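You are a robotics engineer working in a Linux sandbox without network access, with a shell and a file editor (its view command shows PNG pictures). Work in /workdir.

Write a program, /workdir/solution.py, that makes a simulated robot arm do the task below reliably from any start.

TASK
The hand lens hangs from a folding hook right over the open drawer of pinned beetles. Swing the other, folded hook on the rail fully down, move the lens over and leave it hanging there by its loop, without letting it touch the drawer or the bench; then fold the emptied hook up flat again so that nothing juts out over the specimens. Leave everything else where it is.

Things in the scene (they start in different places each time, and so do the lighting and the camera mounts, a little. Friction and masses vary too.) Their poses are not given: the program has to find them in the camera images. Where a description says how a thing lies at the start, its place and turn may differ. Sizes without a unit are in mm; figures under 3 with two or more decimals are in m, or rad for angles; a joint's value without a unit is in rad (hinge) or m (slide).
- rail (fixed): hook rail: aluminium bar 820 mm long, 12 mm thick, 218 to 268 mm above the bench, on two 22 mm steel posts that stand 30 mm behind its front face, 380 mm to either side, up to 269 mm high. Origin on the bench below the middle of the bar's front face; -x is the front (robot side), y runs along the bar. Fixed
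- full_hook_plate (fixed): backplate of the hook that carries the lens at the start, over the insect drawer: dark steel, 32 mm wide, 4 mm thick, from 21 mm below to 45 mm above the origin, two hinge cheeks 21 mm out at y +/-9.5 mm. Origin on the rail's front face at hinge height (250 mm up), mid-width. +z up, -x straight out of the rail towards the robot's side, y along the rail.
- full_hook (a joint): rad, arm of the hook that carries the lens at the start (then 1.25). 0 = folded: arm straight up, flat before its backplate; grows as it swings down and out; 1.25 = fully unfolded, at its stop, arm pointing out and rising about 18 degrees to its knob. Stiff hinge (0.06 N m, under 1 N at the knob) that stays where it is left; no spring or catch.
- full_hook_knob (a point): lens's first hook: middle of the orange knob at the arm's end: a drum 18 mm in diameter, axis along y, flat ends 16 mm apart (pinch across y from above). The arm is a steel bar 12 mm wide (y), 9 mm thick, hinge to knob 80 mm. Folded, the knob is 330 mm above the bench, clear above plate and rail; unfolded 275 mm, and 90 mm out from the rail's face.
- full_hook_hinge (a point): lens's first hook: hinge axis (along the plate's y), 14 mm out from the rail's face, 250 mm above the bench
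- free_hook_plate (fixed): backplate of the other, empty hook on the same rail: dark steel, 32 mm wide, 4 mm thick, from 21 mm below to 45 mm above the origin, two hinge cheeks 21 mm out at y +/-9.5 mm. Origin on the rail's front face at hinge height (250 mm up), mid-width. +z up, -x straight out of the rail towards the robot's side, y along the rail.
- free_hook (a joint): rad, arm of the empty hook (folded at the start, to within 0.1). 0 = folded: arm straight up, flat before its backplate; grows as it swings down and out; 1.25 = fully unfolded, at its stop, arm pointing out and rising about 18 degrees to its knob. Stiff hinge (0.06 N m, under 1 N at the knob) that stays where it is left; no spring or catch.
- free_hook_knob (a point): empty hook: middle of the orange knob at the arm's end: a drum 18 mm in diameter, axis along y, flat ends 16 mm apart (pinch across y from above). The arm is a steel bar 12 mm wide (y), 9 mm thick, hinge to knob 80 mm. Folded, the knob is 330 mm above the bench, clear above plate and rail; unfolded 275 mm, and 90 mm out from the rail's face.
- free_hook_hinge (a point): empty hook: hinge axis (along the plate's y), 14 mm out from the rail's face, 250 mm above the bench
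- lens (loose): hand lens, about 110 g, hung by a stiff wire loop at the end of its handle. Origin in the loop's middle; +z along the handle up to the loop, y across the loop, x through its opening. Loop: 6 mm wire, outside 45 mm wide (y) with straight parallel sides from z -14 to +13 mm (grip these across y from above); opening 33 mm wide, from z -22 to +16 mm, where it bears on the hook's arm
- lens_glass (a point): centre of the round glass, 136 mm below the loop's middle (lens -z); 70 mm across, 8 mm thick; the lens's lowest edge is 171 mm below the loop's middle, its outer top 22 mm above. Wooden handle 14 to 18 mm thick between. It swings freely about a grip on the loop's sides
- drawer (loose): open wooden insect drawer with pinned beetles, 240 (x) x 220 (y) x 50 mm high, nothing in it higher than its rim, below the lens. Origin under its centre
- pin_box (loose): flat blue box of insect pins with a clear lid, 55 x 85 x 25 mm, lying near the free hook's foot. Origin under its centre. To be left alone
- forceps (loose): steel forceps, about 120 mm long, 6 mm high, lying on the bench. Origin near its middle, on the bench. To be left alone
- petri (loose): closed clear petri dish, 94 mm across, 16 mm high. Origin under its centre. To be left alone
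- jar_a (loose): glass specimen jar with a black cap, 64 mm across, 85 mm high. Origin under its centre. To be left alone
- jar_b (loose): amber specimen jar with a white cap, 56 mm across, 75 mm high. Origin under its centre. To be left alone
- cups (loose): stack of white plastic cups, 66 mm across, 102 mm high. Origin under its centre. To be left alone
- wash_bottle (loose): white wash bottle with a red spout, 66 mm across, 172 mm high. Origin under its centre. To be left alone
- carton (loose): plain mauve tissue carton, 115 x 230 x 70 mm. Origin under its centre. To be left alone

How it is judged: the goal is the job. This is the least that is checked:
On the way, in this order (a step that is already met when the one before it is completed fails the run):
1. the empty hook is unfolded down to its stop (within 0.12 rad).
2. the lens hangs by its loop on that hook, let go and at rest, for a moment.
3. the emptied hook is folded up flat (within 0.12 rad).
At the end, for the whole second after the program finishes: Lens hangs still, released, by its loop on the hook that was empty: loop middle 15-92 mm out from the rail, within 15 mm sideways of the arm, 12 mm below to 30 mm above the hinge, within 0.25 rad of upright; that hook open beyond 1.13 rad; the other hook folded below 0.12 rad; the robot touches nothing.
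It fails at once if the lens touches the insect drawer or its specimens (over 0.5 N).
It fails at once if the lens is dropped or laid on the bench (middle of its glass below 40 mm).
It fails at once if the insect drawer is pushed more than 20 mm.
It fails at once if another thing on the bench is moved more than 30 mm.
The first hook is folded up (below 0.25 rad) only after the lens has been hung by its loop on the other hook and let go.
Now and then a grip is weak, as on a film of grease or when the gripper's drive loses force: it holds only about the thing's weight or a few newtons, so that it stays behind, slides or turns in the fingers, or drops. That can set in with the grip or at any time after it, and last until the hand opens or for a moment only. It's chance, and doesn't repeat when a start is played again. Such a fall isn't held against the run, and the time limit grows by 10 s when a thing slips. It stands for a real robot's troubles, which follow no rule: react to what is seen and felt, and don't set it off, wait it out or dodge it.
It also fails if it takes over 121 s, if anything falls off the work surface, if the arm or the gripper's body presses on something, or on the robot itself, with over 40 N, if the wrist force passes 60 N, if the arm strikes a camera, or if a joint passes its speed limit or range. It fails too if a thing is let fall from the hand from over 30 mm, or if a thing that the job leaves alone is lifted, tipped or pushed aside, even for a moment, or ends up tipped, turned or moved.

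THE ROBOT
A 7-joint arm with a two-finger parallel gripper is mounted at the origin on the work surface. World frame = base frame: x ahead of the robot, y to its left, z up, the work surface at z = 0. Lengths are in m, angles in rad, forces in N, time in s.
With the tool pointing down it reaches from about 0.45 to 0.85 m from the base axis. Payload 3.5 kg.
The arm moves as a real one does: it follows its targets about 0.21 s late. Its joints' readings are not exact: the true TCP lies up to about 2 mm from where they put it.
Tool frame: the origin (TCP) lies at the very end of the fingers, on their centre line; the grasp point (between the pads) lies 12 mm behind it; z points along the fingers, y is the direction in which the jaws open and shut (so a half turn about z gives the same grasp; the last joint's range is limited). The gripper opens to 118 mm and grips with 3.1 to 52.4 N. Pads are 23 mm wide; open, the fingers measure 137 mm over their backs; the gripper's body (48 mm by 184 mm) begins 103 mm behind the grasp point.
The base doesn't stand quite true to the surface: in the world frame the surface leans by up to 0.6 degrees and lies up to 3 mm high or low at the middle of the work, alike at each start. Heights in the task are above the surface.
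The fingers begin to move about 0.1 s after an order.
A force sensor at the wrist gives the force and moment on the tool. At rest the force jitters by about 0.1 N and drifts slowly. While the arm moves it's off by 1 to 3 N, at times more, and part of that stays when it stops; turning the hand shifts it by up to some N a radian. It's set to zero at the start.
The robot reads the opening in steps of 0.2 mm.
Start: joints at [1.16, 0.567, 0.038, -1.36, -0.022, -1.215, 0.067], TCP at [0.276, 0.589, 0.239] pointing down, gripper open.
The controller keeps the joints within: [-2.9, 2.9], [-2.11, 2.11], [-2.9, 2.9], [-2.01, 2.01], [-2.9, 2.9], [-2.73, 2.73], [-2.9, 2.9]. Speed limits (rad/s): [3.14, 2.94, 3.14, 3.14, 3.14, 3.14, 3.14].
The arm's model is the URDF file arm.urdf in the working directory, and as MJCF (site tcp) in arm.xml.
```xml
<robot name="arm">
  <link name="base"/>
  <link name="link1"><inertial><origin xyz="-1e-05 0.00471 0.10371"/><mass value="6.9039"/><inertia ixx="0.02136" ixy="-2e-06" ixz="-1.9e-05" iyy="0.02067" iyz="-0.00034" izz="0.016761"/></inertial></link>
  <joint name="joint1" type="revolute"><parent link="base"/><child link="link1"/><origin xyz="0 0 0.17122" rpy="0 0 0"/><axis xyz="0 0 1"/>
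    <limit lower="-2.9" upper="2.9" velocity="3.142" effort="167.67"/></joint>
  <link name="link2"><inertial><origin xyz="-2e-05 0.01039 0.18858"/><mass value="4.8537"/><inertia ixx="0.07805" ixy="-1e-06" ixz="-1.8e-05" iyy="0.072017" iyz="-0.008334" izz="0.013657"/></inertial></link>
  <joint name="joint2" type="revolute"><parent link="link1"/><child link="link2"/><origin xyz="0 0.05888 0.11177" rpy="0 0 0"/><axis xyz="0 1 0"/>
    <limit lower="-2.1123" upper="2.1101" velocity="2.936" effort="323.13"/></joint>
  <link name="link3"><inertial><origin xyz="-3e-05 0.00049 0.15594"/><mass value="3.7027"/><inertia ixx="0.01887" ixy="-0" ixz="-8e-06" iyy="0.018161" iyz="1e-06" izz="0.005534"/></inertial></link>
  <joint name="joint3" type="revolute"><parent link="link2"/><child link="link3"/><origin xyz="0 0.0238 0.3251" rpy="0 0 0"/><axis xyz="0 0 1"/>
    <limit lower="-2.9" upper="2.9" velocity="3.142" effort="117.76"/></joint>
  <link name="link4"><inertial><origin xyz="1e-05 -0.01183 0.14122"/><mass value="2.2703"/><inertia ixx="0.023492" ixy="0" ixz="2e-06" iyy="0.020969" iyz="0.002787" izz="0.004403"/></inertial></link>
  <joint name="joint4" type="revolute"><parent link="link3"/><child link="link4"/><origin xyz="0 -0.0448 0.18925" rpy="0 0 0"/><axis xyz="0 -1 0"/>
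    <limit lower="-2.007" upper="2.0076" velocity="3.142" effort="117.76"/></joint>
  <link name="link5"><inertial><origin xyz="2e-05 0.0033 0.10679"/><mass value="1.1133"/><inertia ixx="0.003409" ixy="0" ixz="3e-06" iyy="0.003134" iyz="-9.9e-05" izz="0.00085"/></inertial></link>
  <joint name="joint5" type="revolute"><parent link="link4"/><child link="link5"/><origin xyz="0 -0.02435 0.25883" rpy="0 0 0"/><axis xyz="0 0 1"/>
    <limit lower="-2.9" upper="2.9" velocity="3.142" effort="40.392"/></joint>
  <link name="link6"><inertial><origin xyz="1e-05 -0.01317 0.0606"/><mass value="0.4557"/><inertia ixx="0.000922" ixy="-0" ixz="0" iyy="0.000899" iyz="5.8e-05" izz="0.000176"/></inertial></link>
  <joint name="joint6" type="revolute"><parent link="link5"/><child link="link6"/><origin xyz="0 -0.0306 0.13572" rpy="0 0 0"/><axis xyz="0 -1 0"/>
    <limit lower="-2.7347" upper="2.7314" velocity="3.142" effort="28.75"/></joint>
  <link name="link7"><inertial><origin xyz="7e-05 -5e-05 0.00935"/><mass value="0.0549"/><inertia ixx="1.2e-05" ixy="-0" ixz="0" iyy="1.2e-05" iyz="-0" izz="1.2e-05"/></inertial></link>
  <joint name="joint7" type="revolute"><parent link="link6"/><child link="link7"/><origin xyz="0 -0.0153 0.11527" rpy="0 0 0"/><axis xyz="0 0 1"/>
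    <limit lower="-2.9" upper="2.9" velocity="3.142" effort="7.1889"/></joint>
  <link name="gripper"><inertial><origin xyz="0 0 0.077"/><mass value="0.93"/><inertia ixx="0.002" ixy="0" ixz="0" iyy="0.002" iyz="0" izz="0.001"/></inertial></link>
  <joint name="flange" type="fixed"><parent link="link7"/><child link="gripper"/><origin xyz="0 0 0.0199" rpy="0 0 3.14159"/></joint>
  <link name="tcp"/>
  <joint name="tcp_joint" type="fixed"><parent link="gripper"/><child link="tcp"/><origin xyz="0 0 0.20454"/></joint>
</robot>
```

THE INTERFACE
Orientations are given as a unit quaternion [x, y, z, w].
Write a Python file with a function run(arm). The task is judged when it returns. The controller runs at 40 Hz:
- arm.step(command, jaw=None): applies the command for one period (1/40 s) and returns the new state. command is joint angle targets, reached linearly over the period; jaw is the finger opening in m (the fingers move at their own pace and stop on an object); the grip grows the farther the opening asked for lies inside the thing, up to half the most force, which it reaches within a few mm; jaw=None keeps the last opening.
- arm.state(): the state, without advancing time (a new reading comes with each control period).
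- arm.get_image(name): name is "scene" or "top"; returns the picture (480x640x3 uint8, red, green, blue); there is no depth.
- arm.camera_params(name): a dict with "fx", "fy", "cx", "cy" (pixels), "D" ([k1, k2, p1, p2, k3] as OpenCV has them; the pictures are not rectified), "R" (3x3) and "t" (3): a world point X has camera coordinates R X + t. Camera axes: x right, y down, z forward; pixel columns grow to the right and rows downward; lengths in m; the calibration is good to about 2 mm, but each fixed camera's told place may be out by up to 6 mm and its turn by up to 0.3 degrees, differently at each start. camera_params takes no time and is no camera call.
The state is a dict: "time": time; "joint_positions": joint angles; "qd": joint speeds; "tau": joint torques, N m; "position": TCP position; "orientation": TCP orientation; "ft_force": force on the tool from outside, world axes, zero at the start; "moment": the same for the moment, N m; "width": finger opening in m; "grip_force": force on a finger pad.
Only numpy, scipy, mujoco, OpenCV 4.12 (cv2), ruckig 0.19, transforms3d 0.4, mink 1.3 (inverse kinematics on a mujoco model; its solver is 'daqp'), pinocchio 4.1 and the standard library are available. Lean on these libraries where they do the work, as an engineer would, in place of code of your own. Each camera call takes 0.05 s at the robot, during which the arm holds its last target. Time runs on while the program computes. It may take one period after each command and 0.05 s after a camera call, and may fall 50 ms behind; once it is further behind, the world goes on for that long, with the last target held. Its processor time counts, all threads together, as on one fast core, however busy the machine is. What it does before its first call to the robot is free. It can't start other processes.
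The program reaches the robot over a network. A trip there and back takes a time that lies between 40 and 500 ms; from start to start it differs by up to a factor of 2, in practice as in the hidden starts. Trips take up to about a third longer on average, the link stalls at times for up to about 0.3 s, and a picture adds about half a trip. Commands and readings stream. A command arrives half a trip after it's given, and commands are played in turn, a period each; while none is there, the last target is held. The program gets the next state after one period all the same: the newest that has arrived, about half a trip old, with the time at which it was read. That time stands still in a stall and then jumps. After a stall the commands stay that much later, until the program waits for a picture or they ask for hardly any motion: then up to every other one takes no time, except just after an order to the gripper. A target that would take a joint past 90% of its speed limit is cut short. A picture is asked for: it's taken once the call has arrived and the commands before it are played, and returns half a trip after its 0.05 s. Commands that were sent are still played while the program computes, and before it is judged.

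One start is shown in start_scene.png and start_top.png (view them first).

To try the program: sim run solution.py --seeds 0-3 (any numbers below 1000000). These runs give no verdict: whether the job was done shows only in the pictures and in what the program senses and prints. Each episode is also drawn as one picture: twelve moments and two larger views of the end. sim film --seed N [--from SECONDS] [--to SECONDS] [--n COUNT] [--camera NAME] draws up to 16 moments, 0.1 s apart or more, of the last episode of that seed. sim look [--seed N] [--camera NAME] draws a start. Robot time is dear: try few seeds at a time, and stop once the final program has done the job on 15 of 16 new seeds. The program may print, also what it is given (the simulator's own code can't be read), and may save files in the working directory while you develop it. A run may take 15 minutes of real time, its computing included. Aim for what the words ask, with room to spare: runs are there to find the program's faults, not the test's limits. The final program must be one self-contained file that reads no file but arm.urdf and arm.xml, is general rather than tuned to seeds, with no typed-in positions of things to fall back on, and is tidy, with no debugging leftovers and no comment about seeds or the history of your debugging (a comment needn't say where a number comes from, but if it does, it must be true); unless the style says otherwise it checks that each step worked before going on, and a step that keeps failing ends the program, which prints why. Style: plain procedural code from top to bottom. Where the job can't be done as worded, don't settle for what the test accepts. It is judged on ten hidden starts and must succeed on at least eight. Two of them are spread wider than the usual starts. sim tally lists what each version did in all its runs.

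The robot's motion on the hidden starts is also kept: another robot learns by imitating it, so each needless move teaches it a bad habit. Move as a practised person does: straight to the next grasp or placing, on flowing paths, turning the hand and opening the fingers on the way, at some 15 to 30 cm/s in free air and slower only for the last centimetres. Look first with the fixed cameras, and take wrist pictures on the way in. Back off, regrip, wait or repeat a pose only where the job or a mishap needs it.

View /workdir/start_scene.png

View /workdir/start_top.png

```bash
cd /workdir; ls -la; cat arm.xml; sim --help; nproc
```

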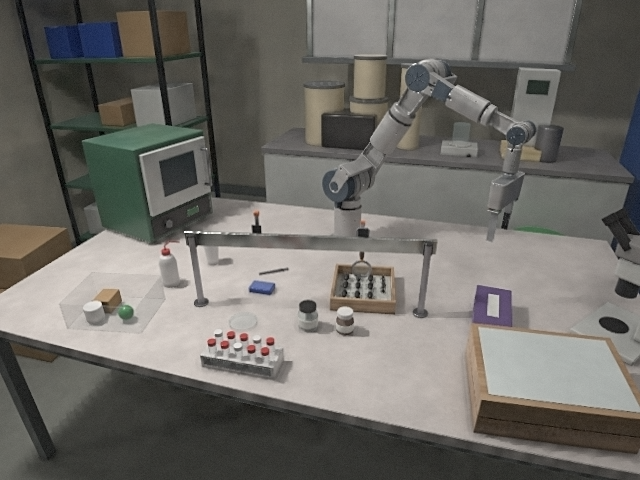

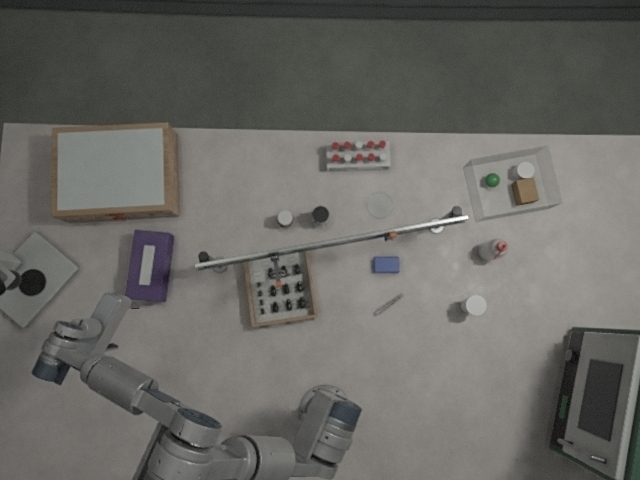

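```text
total 788
drwxr-xr-x  3 agent agent   4096 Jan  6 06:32 .
drwxr-xr-x 23 root  root    4096 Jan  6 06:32 ..
-rw-r--r--  1 agent agent   3471 Jan  1  1970 arm.urdf
-rw-r--r--  1 agent agent   2404 Jan  1  1970 arm.xml
drwxr-xr-x  2 agent agent   4096 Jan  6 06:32 pics
-rw-r--r--  1 agent agent 418848 Jan  1  1970 start_scene.png
-rw-r--r--  1 agent agent 360566 Jan  1  1970 start_top.png
<mujoco model="arm">
  <compiler angle="radian" eulerseq="XYZ"/>
  <worldbody>
    <body name="link1" pos="0 0 0.17122" euler="0 0 0">
      <joint name="joint1" axis="0 0 1" range="-2.9 2.9" armature="4.45"/>
      <inertial pos="-1e-05 0.00471 0.10371" mass="6.9039" fullinertia="0.02136 0.02067 0.016761 -2e-06 -1.9e-05 -0.00034"/>
      <body name="link2" pos="0 0.05888 0.11177" euler="0 0 0">
        <joint name="joint2" axis="0 1 0" range="-2.1123 2.1101" armature="11.7"/>
        <inertial pos="-2e-05 0.01039 0.18858" mass="4.8537" fullinertia="0.07805 0.072017 0.013657 -1e-06 -1.8e-05 -0.008334"/>
        <body name="link3" pos="0 0.0238 0.3251" euler="0 0 0">
          <joint name="joint3" axis="0 0 1" range="-2.9 2.9" armature="2.44"/>
          <inertial pos="-3e-05 0.00049 0.15594" mass="3.7027" fullinertia="0.01887 0.018161 0.005534 -0 -8e-06 1e-06"/>
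          <body name="link4" pos="0 -0.0448 0.18925" euler="0 0 0">
            <joint name="joint4" axis="0 -1 0" range="-2.007 2.0076" armature="1.5"/>
            <inertial pos="1e-05 -0.01183 0.14122" mass="2.2703" fullinertia="0.023492 0.020969 0.004403 0 2e-06 0.002787"/>
            <body name="link5" pos="0 -0.02435 0.25883" euler="0 0 0">
              <joint name="joint5" axis="0 0 1" range="-2.9 2.9" armature="0.248"/>
              <inertial pos="2e-05 0.0033 0.10679" mass="1.1133" fullinertia="0.003409 0.003134 0.00085 0 3e-06 -9.9e-05"/>
              <body name="link6" pos="0 -0.0306 0.13572" euler="0 0 0">
                <joint name="joint6" axis="0 -1 0" range="-2.7347 2.7314" armature="0.151"/>
                <inertial pos="1e-05 -0.01317 0.0606" mass="0.4557" fullinertia="0.000922 0.000899 0.000176 -0 0 5.8e-05"/>
                <body name="link7" pos="0 -0.0153 0.11527" euler="0 0 0">
                  <joint name="joint7" axis="0 0 1" range="-2.9 2.9" armature="0.0186"/>
                  <inertial pos="7e-05 -5e-05 0.00935" mass="0.0549" fullinertia="1.2e-05 1.2e-05 1.2e-05 -0 0 -0"/>
                  <body name="gripper" pos="0 0 0.0199" euler="0 0 3.14159">
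                    <inertial pos="0 0 0.077" mass="0.93" diaginertia="0.002 0.002 0.001"/>
                    <site name="tcp" pos="0 0 0.20454"/>
                  </body>
                </body>
              </body>
            </body>
          </body>
        </body>
      </body>
    </body>
  </worldbody>
</mujoco>usage: sim [-h] {run,look,film,tally} ...

positional arguments:
  {run,look,film,tally}

options:
  -h, --help            show this help message and exit
4
```

```bash
cd /workdir; sim run --help; sim look --help; sim film --help; sim tally; ls pics; python -c "
import cv2
a=cv2.imread('start_scene.png');b=cv2.imread('start_top.png')
a=cv2.resize(a[190:340,170:450],None,fx=4.5,fy=4.5,interpolation=cv2.INTER_CUBIC)
b=cv2.resize(b[190:340,190:470],None,fx=4.5,fy=4.5,interpolation=cv2.INTER_CUBIC)
cv2.imwrite('/tmp/z.png',cv2.vconcat([a,b]))"
```

View /tmp/z.png

```text
usage: sim run [-h] [--seeds SEEDS] [--film] program

positional arguments:
  program

options:
  -h, --help     show this help message and exit
  --seeds SEEDS
  --film
usage: sim look [-h] [--seed SEED] [--camera CAMERA]

options:
  -h, --help       show this help message and exit
  --seed SEED
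  --camera CAMERA
usage: sim film [-h] [--seed SEED] [--from START] [--to STOP] [--n N]
                [--camera CAMERA]

options:
  -h, --help       show this help message and exit
  --seed SEED
  --from START
  --to STOP
  --n N
  --camera CAMERA
no runs yet
```

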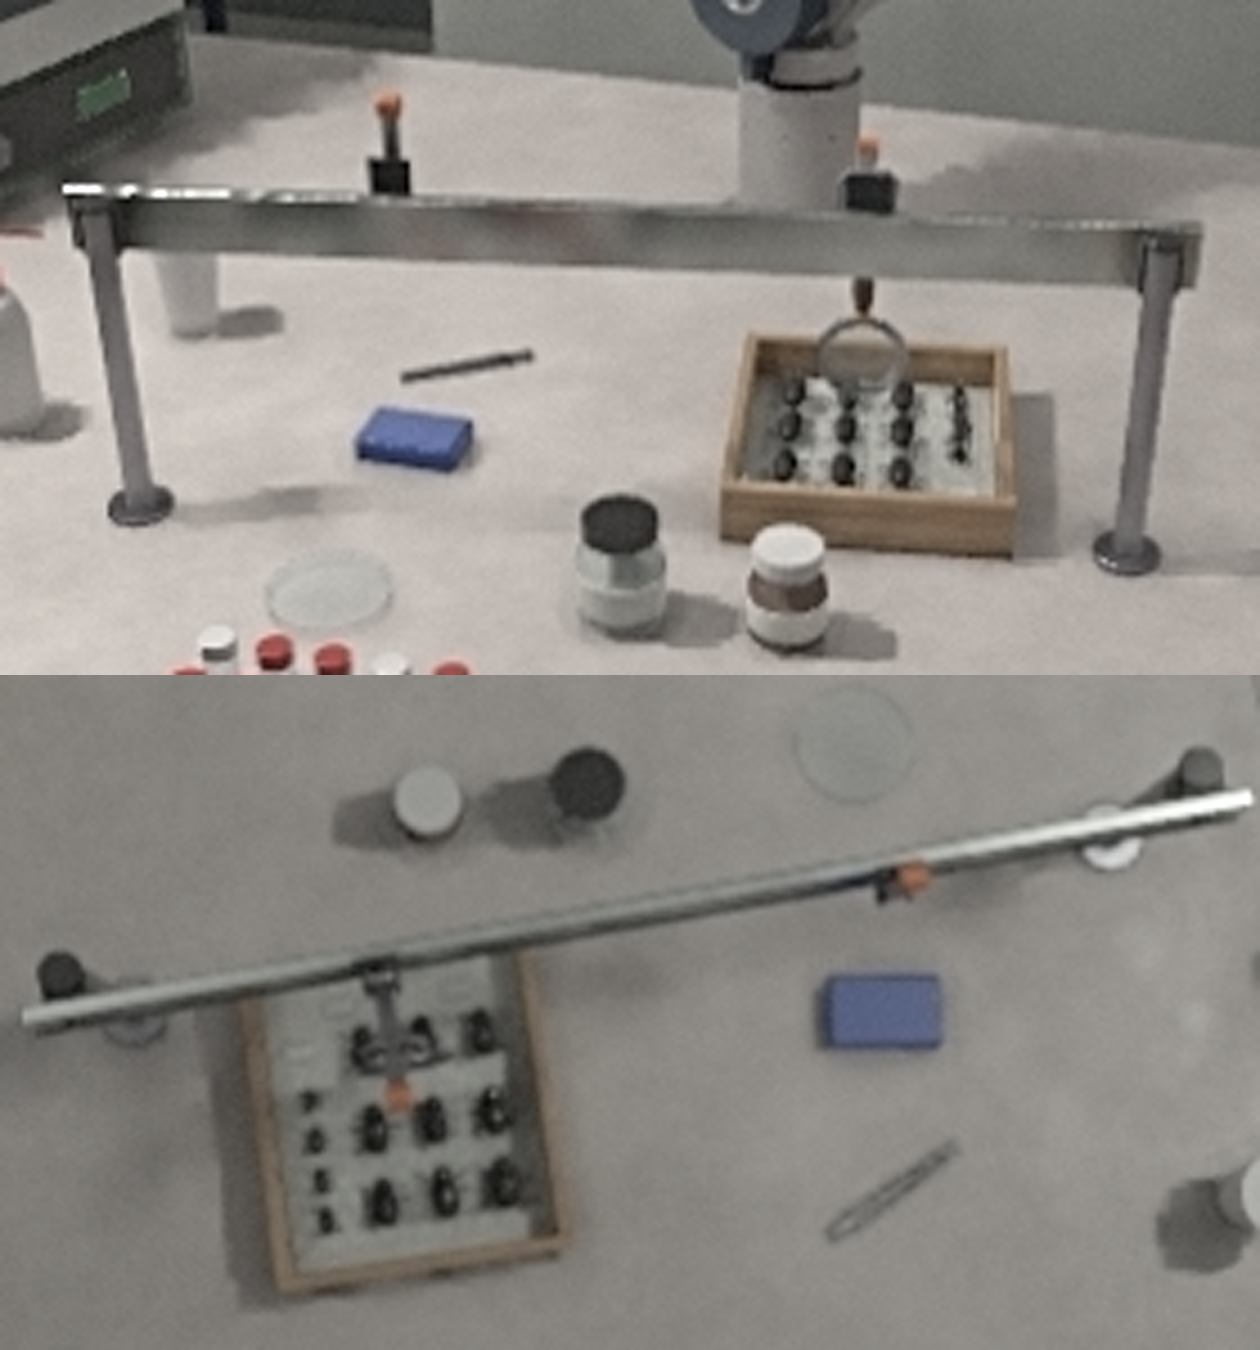

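```bash
cd /workdir; mkdir -p dev data; cat > dev/grab.py <<'E'
import numpy as np, pickle, time, os
def run(arm):
    d={}
    s=arm.state(); print(s)
    for n in ("scene","top"):
        d[n]=[arm.get_image(n) for _ in range(2)]; d[n+'_p']=arm.camera_params(n)
        print(arm.state()['time'])
    d['s']=s
    k=int(time.time()*1000)
    pickle.dump(d,open(f'/workdir/data/g{k}.pkl','wb'))
    print(k,d['scene_p'],d['top_p'])
E
time sim run dev/grab.py --seeds 0-5; ls data pics
```

```text
seed 0: ran (2.73 s)
  peaks (forces smoothed over 0.04 s; joint_speed as a share of its limit): {'wrist_N': 0.11, 'joint_speed': 0.0}
  printed:
    {'time': 0.0, 'joint_positions': array([ 1.15978973,  0.56743691,  0.03861119, -1.3606082 , -0.02201604,
           -1.21531046,  0.06700842]), 'qd': array([-1.05665532e-03, -3.53365342e-04, -7.70937660e-04, -3.21557032e-04,
            5.90932012e-04,  2.22468859e-03, -4.58094287e-05]), 'tau': array([ 1.69443289e-01, -5.47851558e+01, -1.63365485e+00,  1.18306971e+01,
           -5.62561196e-01, -8.75793695e-03,  4.85015159e-03]), 'position': array([0.27540834, 0.58845844, 0.2377631 ]), 'orientation': array([ 8.43774244e-01,  5.36697838e-01, -5.77356318e-04,  3.49784515e-04]), 'ft_force': array([0., 0., 0.]), 'moment': array([-0.00141999, -0.0009185 , -0.0021359 ]), 'grip_force': 0.0, 'width': 0.11797200000000001}
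    0.6167
    1.3333
    1799217186878 {'fx': 447.06693559225903, 'fy': 447.06693559225903, 'cx': 317.7071410507581, 'cy': 248.98112136606824, 'D': array([-0.06567118,  0.        ,  0.        ,  0.        ,  0.        ]), 'R': array([[-0.28822276,  0.95754256,  0.0063152 ],
           [ 0.48019558,  0.15023968, -0.86419919],
           [-0.82845631, -0.24604934, -0.5031102 ]]), 't': array([ 0.12003942, -0.08638847,  1.99381949])} {'fx': 510.576337137468, 'fy': 510.576337137468, 'cx': 316.82898469405745, 'cy': 240.02631285905753, 'D': array([0.04907774, 0.        , 0.        , 0.        , 0.        ]), 'R': array([[-7.32776223e-03, -9.99972697e-01,  9.53816674e-04],
           [-9.89276706e-01,  7.11023562e-03, -1.45880234e-01],
           [ 1.45869469e-01, -2.01256429e-03, -9.89301798e-01]]), 't': array([0.01797015, 0.56227351, 1.68703625])}
seed 1: ran (3.28 s)
  peaks (forces smoothed over 0.04 s; joint_speed as a share of its limit): {'wrist_N': 0.11, 'joint_speed': 0.0}
  printed:
    {'time': 0.0, 'joint_positions': array([ 1.15979526,  0.56744199,  0.03860347, -1.36061371, -0.02201448,
           -1.21529582,  0.06699749]), 'qd': array([-9.13180575e-04,  1.10091454e-05,  1.10096908e-03,  5.27232537e-04,
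            7.14091702e-04,  1.47994264e-03,  2.35283753e-04]), 'tau': array([ 1.70142763e-01, -5.47799510e+01, -1.63115274e+00,  1.18368928e+01,
           -5.57924871e-01, -6.75894847e-03,  4.76865921e-03]), 'position': array([0.2754091 , 0.58845976, 0.23775811]), 'orientation': array([ 8.43771688e-01,  5.36701859e-01, -5.75067934e-04,  3.49608331e-04]), 'ft_force': array([0., 0., 0.]), 'moment': array([ 0.00210772, -0.00482237,  0.00142675]), 'grip_force': 0.0, 'width': 0.11797200000000001}
    0.8417
    1.8333
    1799217187125 {'fx': 447.06693559225903, 'fy': 447.06693559225903, 'cx': 317.7071410507581, 'cy': 248.98112136606824, 'D': array([-0.06567118,  0.        ,  0.        ,  0.        ,  0.        ]), 'R': array([[-0.26717429,  0.96362362,  0.00688556],
           [ 0.47079192,  0.13675964, -0.87158004],
           [-0.84081678, -0.22962211, -0.49020488]]), 't': array([ 0.10247471, -0.08995238,  1.97559025])} {'fx': 510.576337137468, 'fy': 510.576337137468, 'cx': 316.82898469405745, 'cy': 240.02631285905753, 'D': array([0.04907774, 0.        , 0.        , 0.        , 0.        ]), 'R': array([[-0.01995811, -0.99978903, -0.00485558],
           [-0.98816641,  0.02046437, -0.15201436],
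           [ 0.15208165,  0.0017642 , -0.98836636]]), 't': array([0.04238264, 0.55801999, 1.70679892])}
seed 2: ran (2.86 s)
  peaks (forces smoothed over 0.04 s; joint_speed as a share of its limit): {'wrist_N': 0.11, 'joint_speed': 0.0}
  printed:
    {'time': 0.0, 'joint_positions': array([ 1.15980271,  0.56744218,  0.03860703, -1.36060871, -0.0220205 ,
           -1.21529138,  0.06700117]), 'qd': array([ 5.36110655e-04,  4.02474893e-04,  6.29614568e-04, -1.03684396e-03,
            5.92972281e-04,  9.79316175e-04, -6.80042409e-05]), 'tau': array([ 1.69349394e-01, -5.47847284e+01, -1.63893165e+00,  1.18306404e+01,
           -5.61135299e-01, -8.40469800e-03, -7.79607964e-04]), 'position': array([0.27540625, 0.58846589, 0.2377599 ]), 'orientation': array([ 8.43769340e-01,  5.36705557e-01, -5.70196096e-04,  3.48369996e-04]), 'ft_force': array([0., 0., 0.]), 'moment': array([ 0.00053082,  0.00276934, -0.00150828]), 'grip_force': 0.0, 'width': 0.11797200000000001}
    0.6667
    1.45
    1799217186806 {'fx': 447.06693559225903, 'fy': 447.06693559225903, 'cx': 317.7071410507581, 'cy': 248.98112136606824, 'D': array([-0.06567118,  0.        ,  0.        ,  0.        ,  0.        ]), 'R': array([[-0.28729634,  0.95758781, -0.02205458],
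           [ 0.48240484,  0.1247629 , -0.86701776],
           [-0.82749404, -0.25973027, -0.49778892]]), 't': array([ 0.14409934, -0.10006799,  2.00312303])} {'fx': 510.576337137468, 'fy': 510.576337137468, 'cx': 316.82898469405745, 'cy': 240.02631285905753, 'D': array([0.04907774, 0.        , 0.        , 0.        , 0.        ]), 'R': array([[ 0.01440524, -0.99968721,  0.02044448],
           [-0.98858565, -0.017306  , -0.14966265],
           [ 0.14996965, -0.0180552 , -0.98852573]]), 't': array([0.00416796, 0.56740177, 1.71214456])}
seed 3: ran (2.42 s)
  peaks (forces smoothed over 0.04 s; joint_speed as a share of its limit): {'wrist_N': 0.11, 'joint_speed': 0.0}
  printed:
    {'time': 0.0, 'joint_positions': array([ 1.15979734,  0.56744118,  0.0386015 , -1.36060934, -0.02200703,
           -1.21529873,  0.06700292]), 'qd': array([ 2.39655114e-05,  5.96115909e-04, -1.51991919e-04, -8.08402070e-04,
            1.17625996e-04,  1.38213914e-04, -1.95953343e-04]), 'tau': array([ 1.74633571e-01, -5.47825058e+01, -1.63621431e+00,  1.18258871e+01,
           -5.61270613e-01, -5.38373074e-03,  5.85491270e-03]), 'position': array([0.27540704, 0.58846151, 0.23776003]), 'orientation': array([ 8.43773755e-01,  5.36698611e-01, -5.75910527e-04,  3.46595119e-04]), 'ft_force': array([0., 0., 0.]), 'moment': array([-0.00140278, -0.00195012, -0.00298207]), 'grip_force': 0.0, 'width': 0.11797200000000001}
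    0.4833
    1.0417
    1799217186720 {'fx': 447.06693559225903, 'fy': 447.06693559225903, 'cx': 317.7071410507581, 'cy': 248.98112136606824, 'D': array([-0.06567118,  0.        ,  0.        ,  0.        ,  0.        ]), 'R': array([[-0.28447653,  0.95864461, -0.00858005],
           [ 0.48148387,  0.13512907, -0.86597542],
           [-0.82900325, -0.25048084, -0.50001296]]), 't': array([ 0.14103609, -0.09993716,  2.00026172])} {'fx': 510.576337137468, 'fy': 510.576337137468, 'cx': 316.82898469405745, 'cy': 240.02631285905753, 'D': array([0.04907774, 0.        , 0.        , 0.        , 0.        ]), 'R': array([[ 0.02327859, -0.99972306, -0.00345091],
           [-0.99163091, -0.02265142, -0.12710255],
           [ 0.12698919,  0.0063808 , -0.99188358]]), 't': array([0.02684797, 0.54113046, 1.72341959])}
seed 4: ran (2.87 s)
  peaks (forces smoothed over 0.04 s; joint_speed as a share of its limit): {'wrist_N': 0.11, 'joint_speed': 0.0}
  printed:
    {'time': 0.0, 'joint_positions': array([ 1.15979656,  0.56744222,  0.03860547, -1.3606049 , -0.02201333,
           -1.21529911,  0.06699091]), 'qd': array([-3.59185290e-04, -3.82721005e-04, -4.08803982e-04, -9.01604017e-05,
            4.93925737e-04,  5.38656534e-04, -1.98497246e-04]), 'tau': array([ 1.71217208e-01, -5.47889406e+01, -1.63811629e+00,  1.18315949e+01,
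           -5.63638318e-01, -1.55275111e-03, -2.04045789e-03]), 'position': array([0.27540821, 0.58846367, 0.23776106]), 'orientation': array([ 8.43769279e-01,  5.36705649e-01, -5.73546593e-04,  3.47188916e-04]), 'ft_force': array([0., 0., 0.]), 'moment': array([ 0.00553895, -0.0039783 ,  0.0059482 ]), 'grip_force': 0.0, 'width': 0.11797200000000001}
    0.6667
    1.45
    1799217192261 {'fx': 447.06693559225903, 'fy': 447.06693559225903, 'cx': 317.7071410507581, 'cy': 248.98112136606824, 'D': array([-0.06567118,  0.        ,  0.        ,  0.        ,  0.        ]), 'R': array([[-0.27694016,  0.96084309, -0.00920357],
           [ 0.46803951,  0.12652375, -0.8746032 ],
           [-0.83919197, -0.24652038, -0.48475204]]), 't': array([ 0.10283432, -0.06766512,  2.0065577 ])} {'fx': 510.576337137468, 'fy': 510.576337137468, 'cx': 316.82898469405745, 'cy': 240.02631285905753, 'D': array([0.04907774, 0.        , 0.        , 0.        , 0.        ]), 'R': array([[ 0.01196524, -0.9998844 , -0.00938192],
           [-0.98806544, -0.01038179, -0.15368446],
           [ 0.1535693 ,  0.01110882, -0.98807543]]), 't': array([0.02798081, 0.56322624, 1.70892771])}
seed 5: ran (2.72 s)
  peaks (forces smoothed over 0.04 s; joint_speed as a share of its limit): {'wrist_N': 0.11, 'joint_speed': 0.0}
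  printed:
    {'time': 0.0, 'joint_positions': array([ 1.15979776,  0.56743635,  0.03860403, -1.36061778, -0.02201227,
           -1.21530606,  0.06698923]), 'qd': array([-0.00055675, -0.00081674,  0.00033999, -0.00033685,  0.0005501 ,
           -0.00050226, -0.00076735]), 'tau': array([ 1.73388096e-01, -5.47902048e+01, -1.63334606e+00,  1.18234914e+01,
           -5.64577528e-01, -9.69728912e-03,  6.97413120e-03]), 'position': array([0.27540478, 0.58845604, 0.23776014]), 'orientation': array([ 8.43768857e-01,  5.36706304e-01, -5.79209425e-04,  3.51300986e-04]), 'ft_force': array([0., 0., 0.]), 'moment': array([-0.0004681 ,  0.00125297,  0.00200852]), 'grip_force': 0.0, 'width': 0.11797200000000001}
    0.6083
    1.3167
    1799217192230 {'fx': 447.06693559225903, 'fy': 447.06693559225903, 'cx': 317.7071410507581, 'cy': 248.98112136606824, 'D': array([-0.06567118,  0.        ,  0.        ,  0.        ,  0.        ]), 'R': array([[-0.29831549,  0.95429603,  0.01808176],
           [ 0.46620833,  0.16221637, -0.8696756 ],
           [-0.83286113, -0.25100783, -0.49329241]]), 't': array([ 0.14163583, -0.075054  ,  1.98955724])} {'fx': 510.576337137468, 'fy': 510.576337137468, 'cx': 316.82898469405745, 'cy': 240.02631285905753, 'D': array([0.04907774, 0.        , 0.        , 0.        , 0.        ]), 'R': array([[-0.01616897, -0.99979991,  0.0117776 ],
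           [-0.98962852,  0.01432072, -0.1429346 ],
           [ 0.14273734, -0.01396655, -0.98966206]]), 't': array([0.02390593, 0.55097846, 1.70220432])}
6 run
data:
g1799217186720.pkl
g1799217186806.pkl
g1799217186878.pkl
g1799217187125.pkl
g1799217192230.pkl
g1799217192261.pkl

pics:

real	0m21.793s
user	0m0.049s
sys	0m0.008s
```

```bash
cd /workdir; cd data; mv g1799217186878.pkl s0.pkl; mv g1799217187125.pkl s1.pkl; mv g1799217186806.pkl s2.pkl; mv g1799217186720.pkl s3.pkl; mv g1799217192261.pkl s4.pkl; mv g1799217192230.pkl s5.pkl; cd ..; python -c "
import cv2,pickle,numpy as np
rows=[]
for i in range(6):
    d=pickle.load(open(f'data/s{i}.pkl','rb'))
    a=d['scene'][0][170:370,130:510];b=d['top'][0][160:360,140:520]
    rows.append(cv2.resize(np.hstack([a,b]),None,fx=2,fy=2,interpolation=cv2.INTER_CUBIC)[:,:,::-1])
    for n in ('scene','top'):
        p=d[n+'_p'];print(-p['R'].T@p['t'], (d[n][0].astype(float)-d[n][1]).std())
cv2.imwrite('/tmp/a.png',np.vstack(rows[:3]));cv2.imwrite('/tmp/b.png',np.vstack(rows[3:]))"; sim look --seed 7; ls pics
```

View /tmp/a.png

View /tmp/b.png

```text
[1.72787378 0.38861409 0.92769599] 3.2248426993661847
[0.31028868 0.01736703 1.75099545] 1.9656232813829297
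[1.7308369  0.36719402 0.88933768] 3.68516862685193
[0.29268969 0.02794303 1.77197547] 2.0046850082569767
[1.74724486 0.39476868 0.91354977] 3.2710329420083792
[0.30409549 0.04489922 1.77733259] 2.3075064158765968
[1.74646305 0.37932815 0.91482376] 2.941555882906278
[0.31712105 0.02810112 1.7783033 ] 2.067238348477909
[1.74403602 0.40441098 0.91444925] 3.5048408756723823
[0.29373075 0.01484069 1.77537113] 2.1196953670985255
[1.73426786 0.37640692 0.91359983] 3.4496941807647614
[0.30268242 0.03978467 1.76307936] 2.248402924192094
picture: /workdir/pics/look_1.png
look_1.png
```

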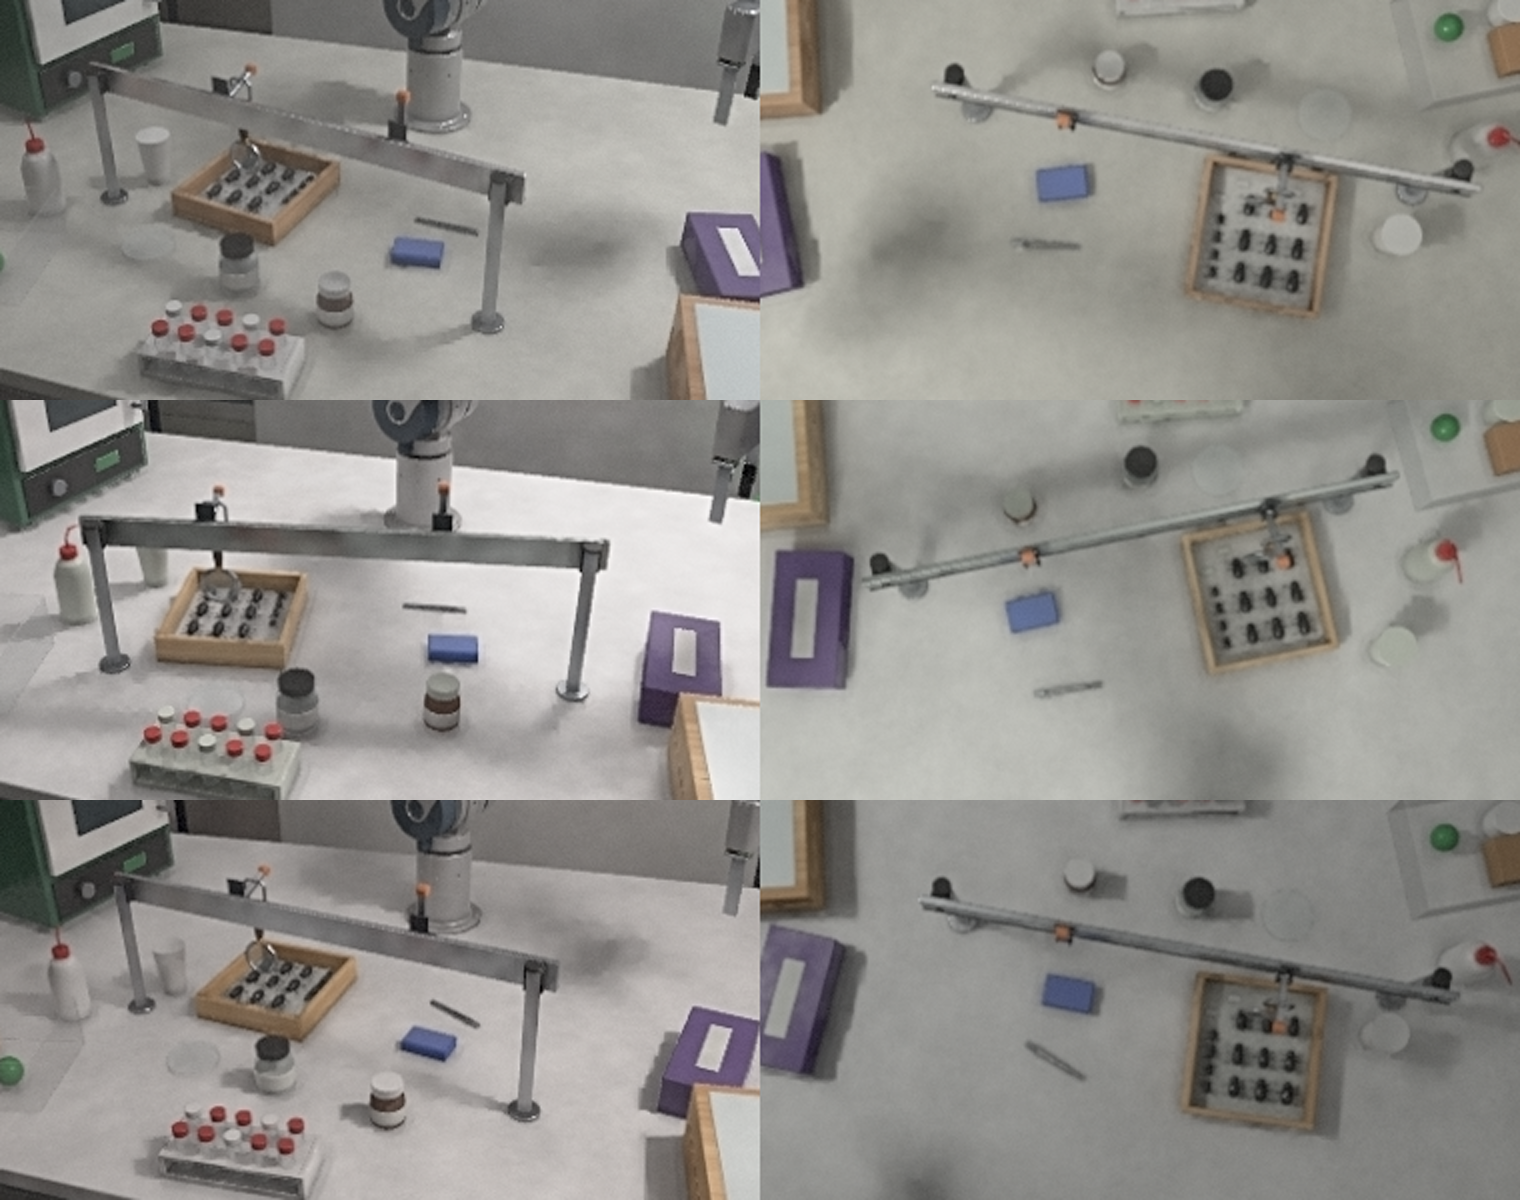

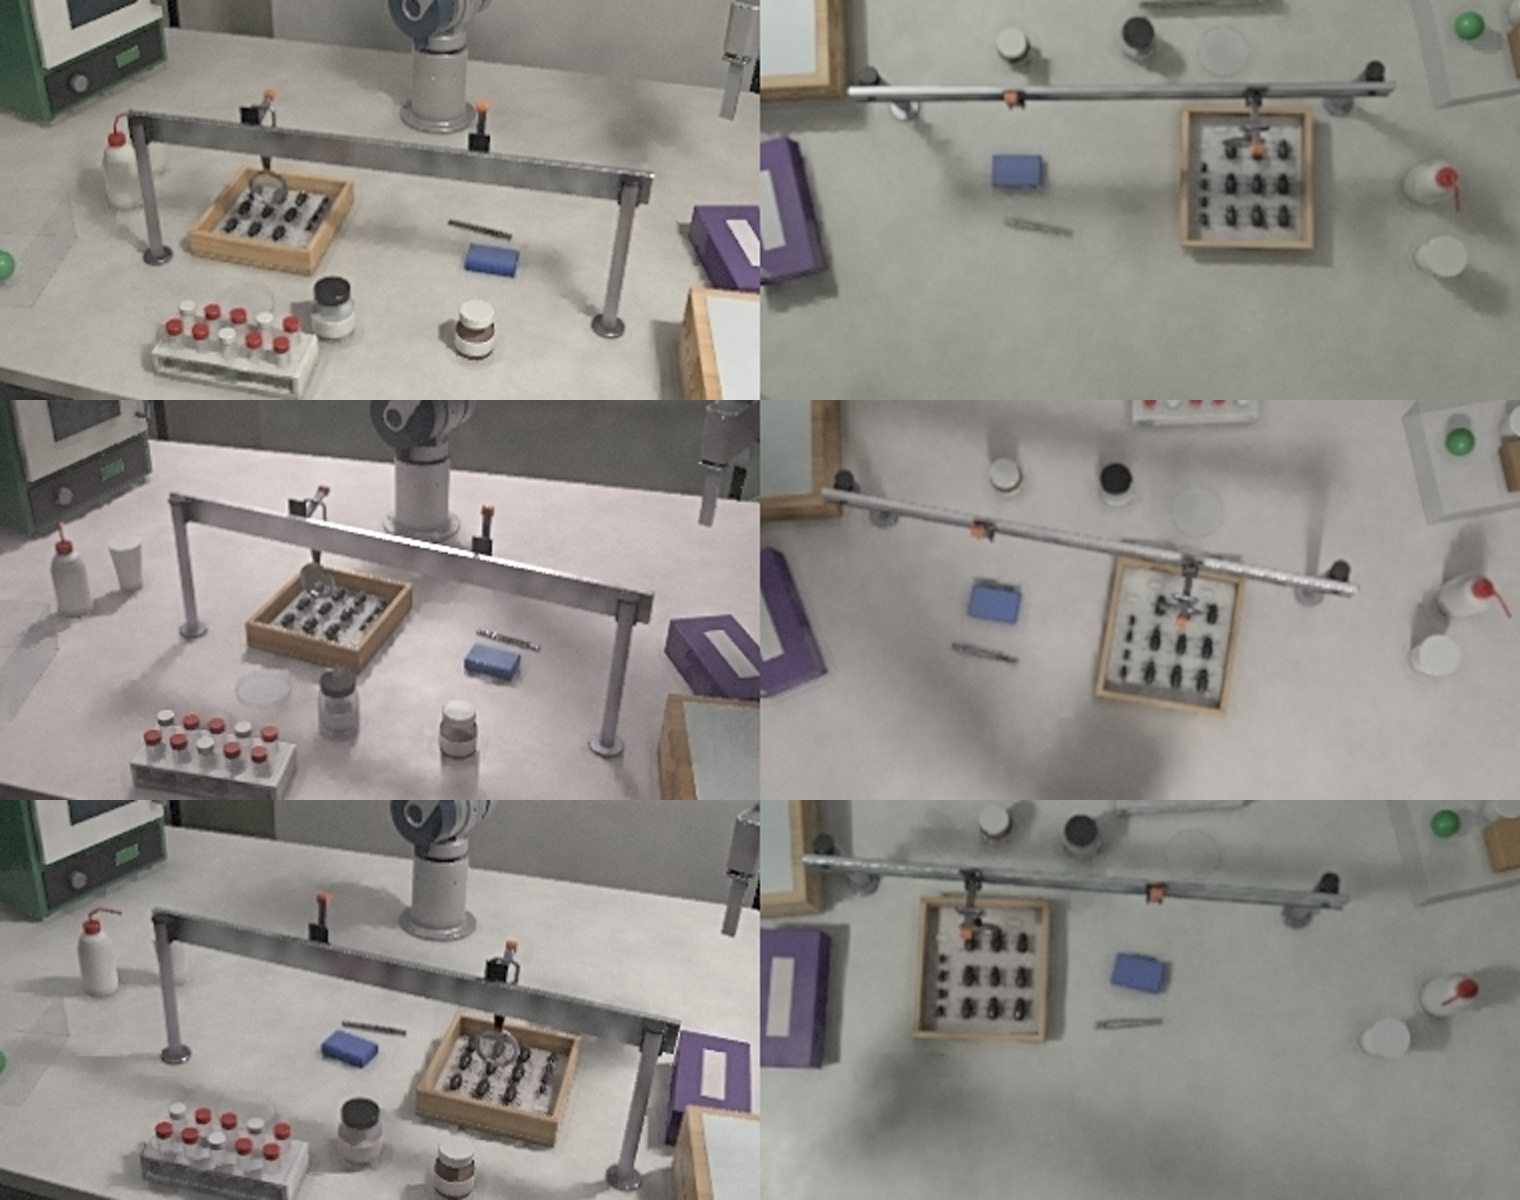

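```bash
cd /workdir; sim look --seed 7 --camera foo; cat > dev/zoom.py <<'E'
import cv2,pickle,numpy as np
def proj(p,X):
    K=np.array([[p['fx'],0,p['cx']],[0,p['fy'],p['cy']],[0,0,1]])
    return cv2.projectPoints(np.array(X,float).reshape(-1,3),cv2.Rodrigues(p['R'])[0],p['t'],K,p['D'])[0].reshape(-1,2)
pts=[((255,205),(402,266)),((239,215),(401,241)),((262,205),(399,273)),((264,217),(388,235)),((291,215),(351,271)),((385,243),(243,226))]
A=[];B=[]
for i,(s,t) in enumerate(pts):
    d=pickle.load(open(f'data/s{i}.pkl','rb'))
    a=np.mean(d['scene'],0)[s[1]-8:s[1]+67,s[0]-22:s[0]+14];b=np.mean(d['top'],0)[t[1]-40:t[1]+10,t[0]-18:t[0]+18]
    A.append(cv2.resize(a,None,fx=8,fy=8,interpolation=cv2.INTER_CUBIC));B.append(cv2.resize(b,None,fx=8,fy=8,interpolation=cv2.INTER_CUBIC))
cv2.imwrite('/tmp/a.png',np.clip(np.vstack([np.hstack(A),np.hstack(B)])[:,:,::-1]*1.3,0,255))
E
python dev/zoom.py
```

View /tmp/a.png

View /workdir/pics/look_1.png

```text
refused: cameras: scene, top
[ WARN:0@0.838] global loadsave.cpp:1063 imwrite_ Unsupported depth image for selected encoder is fallbacked to CV_8U.
```

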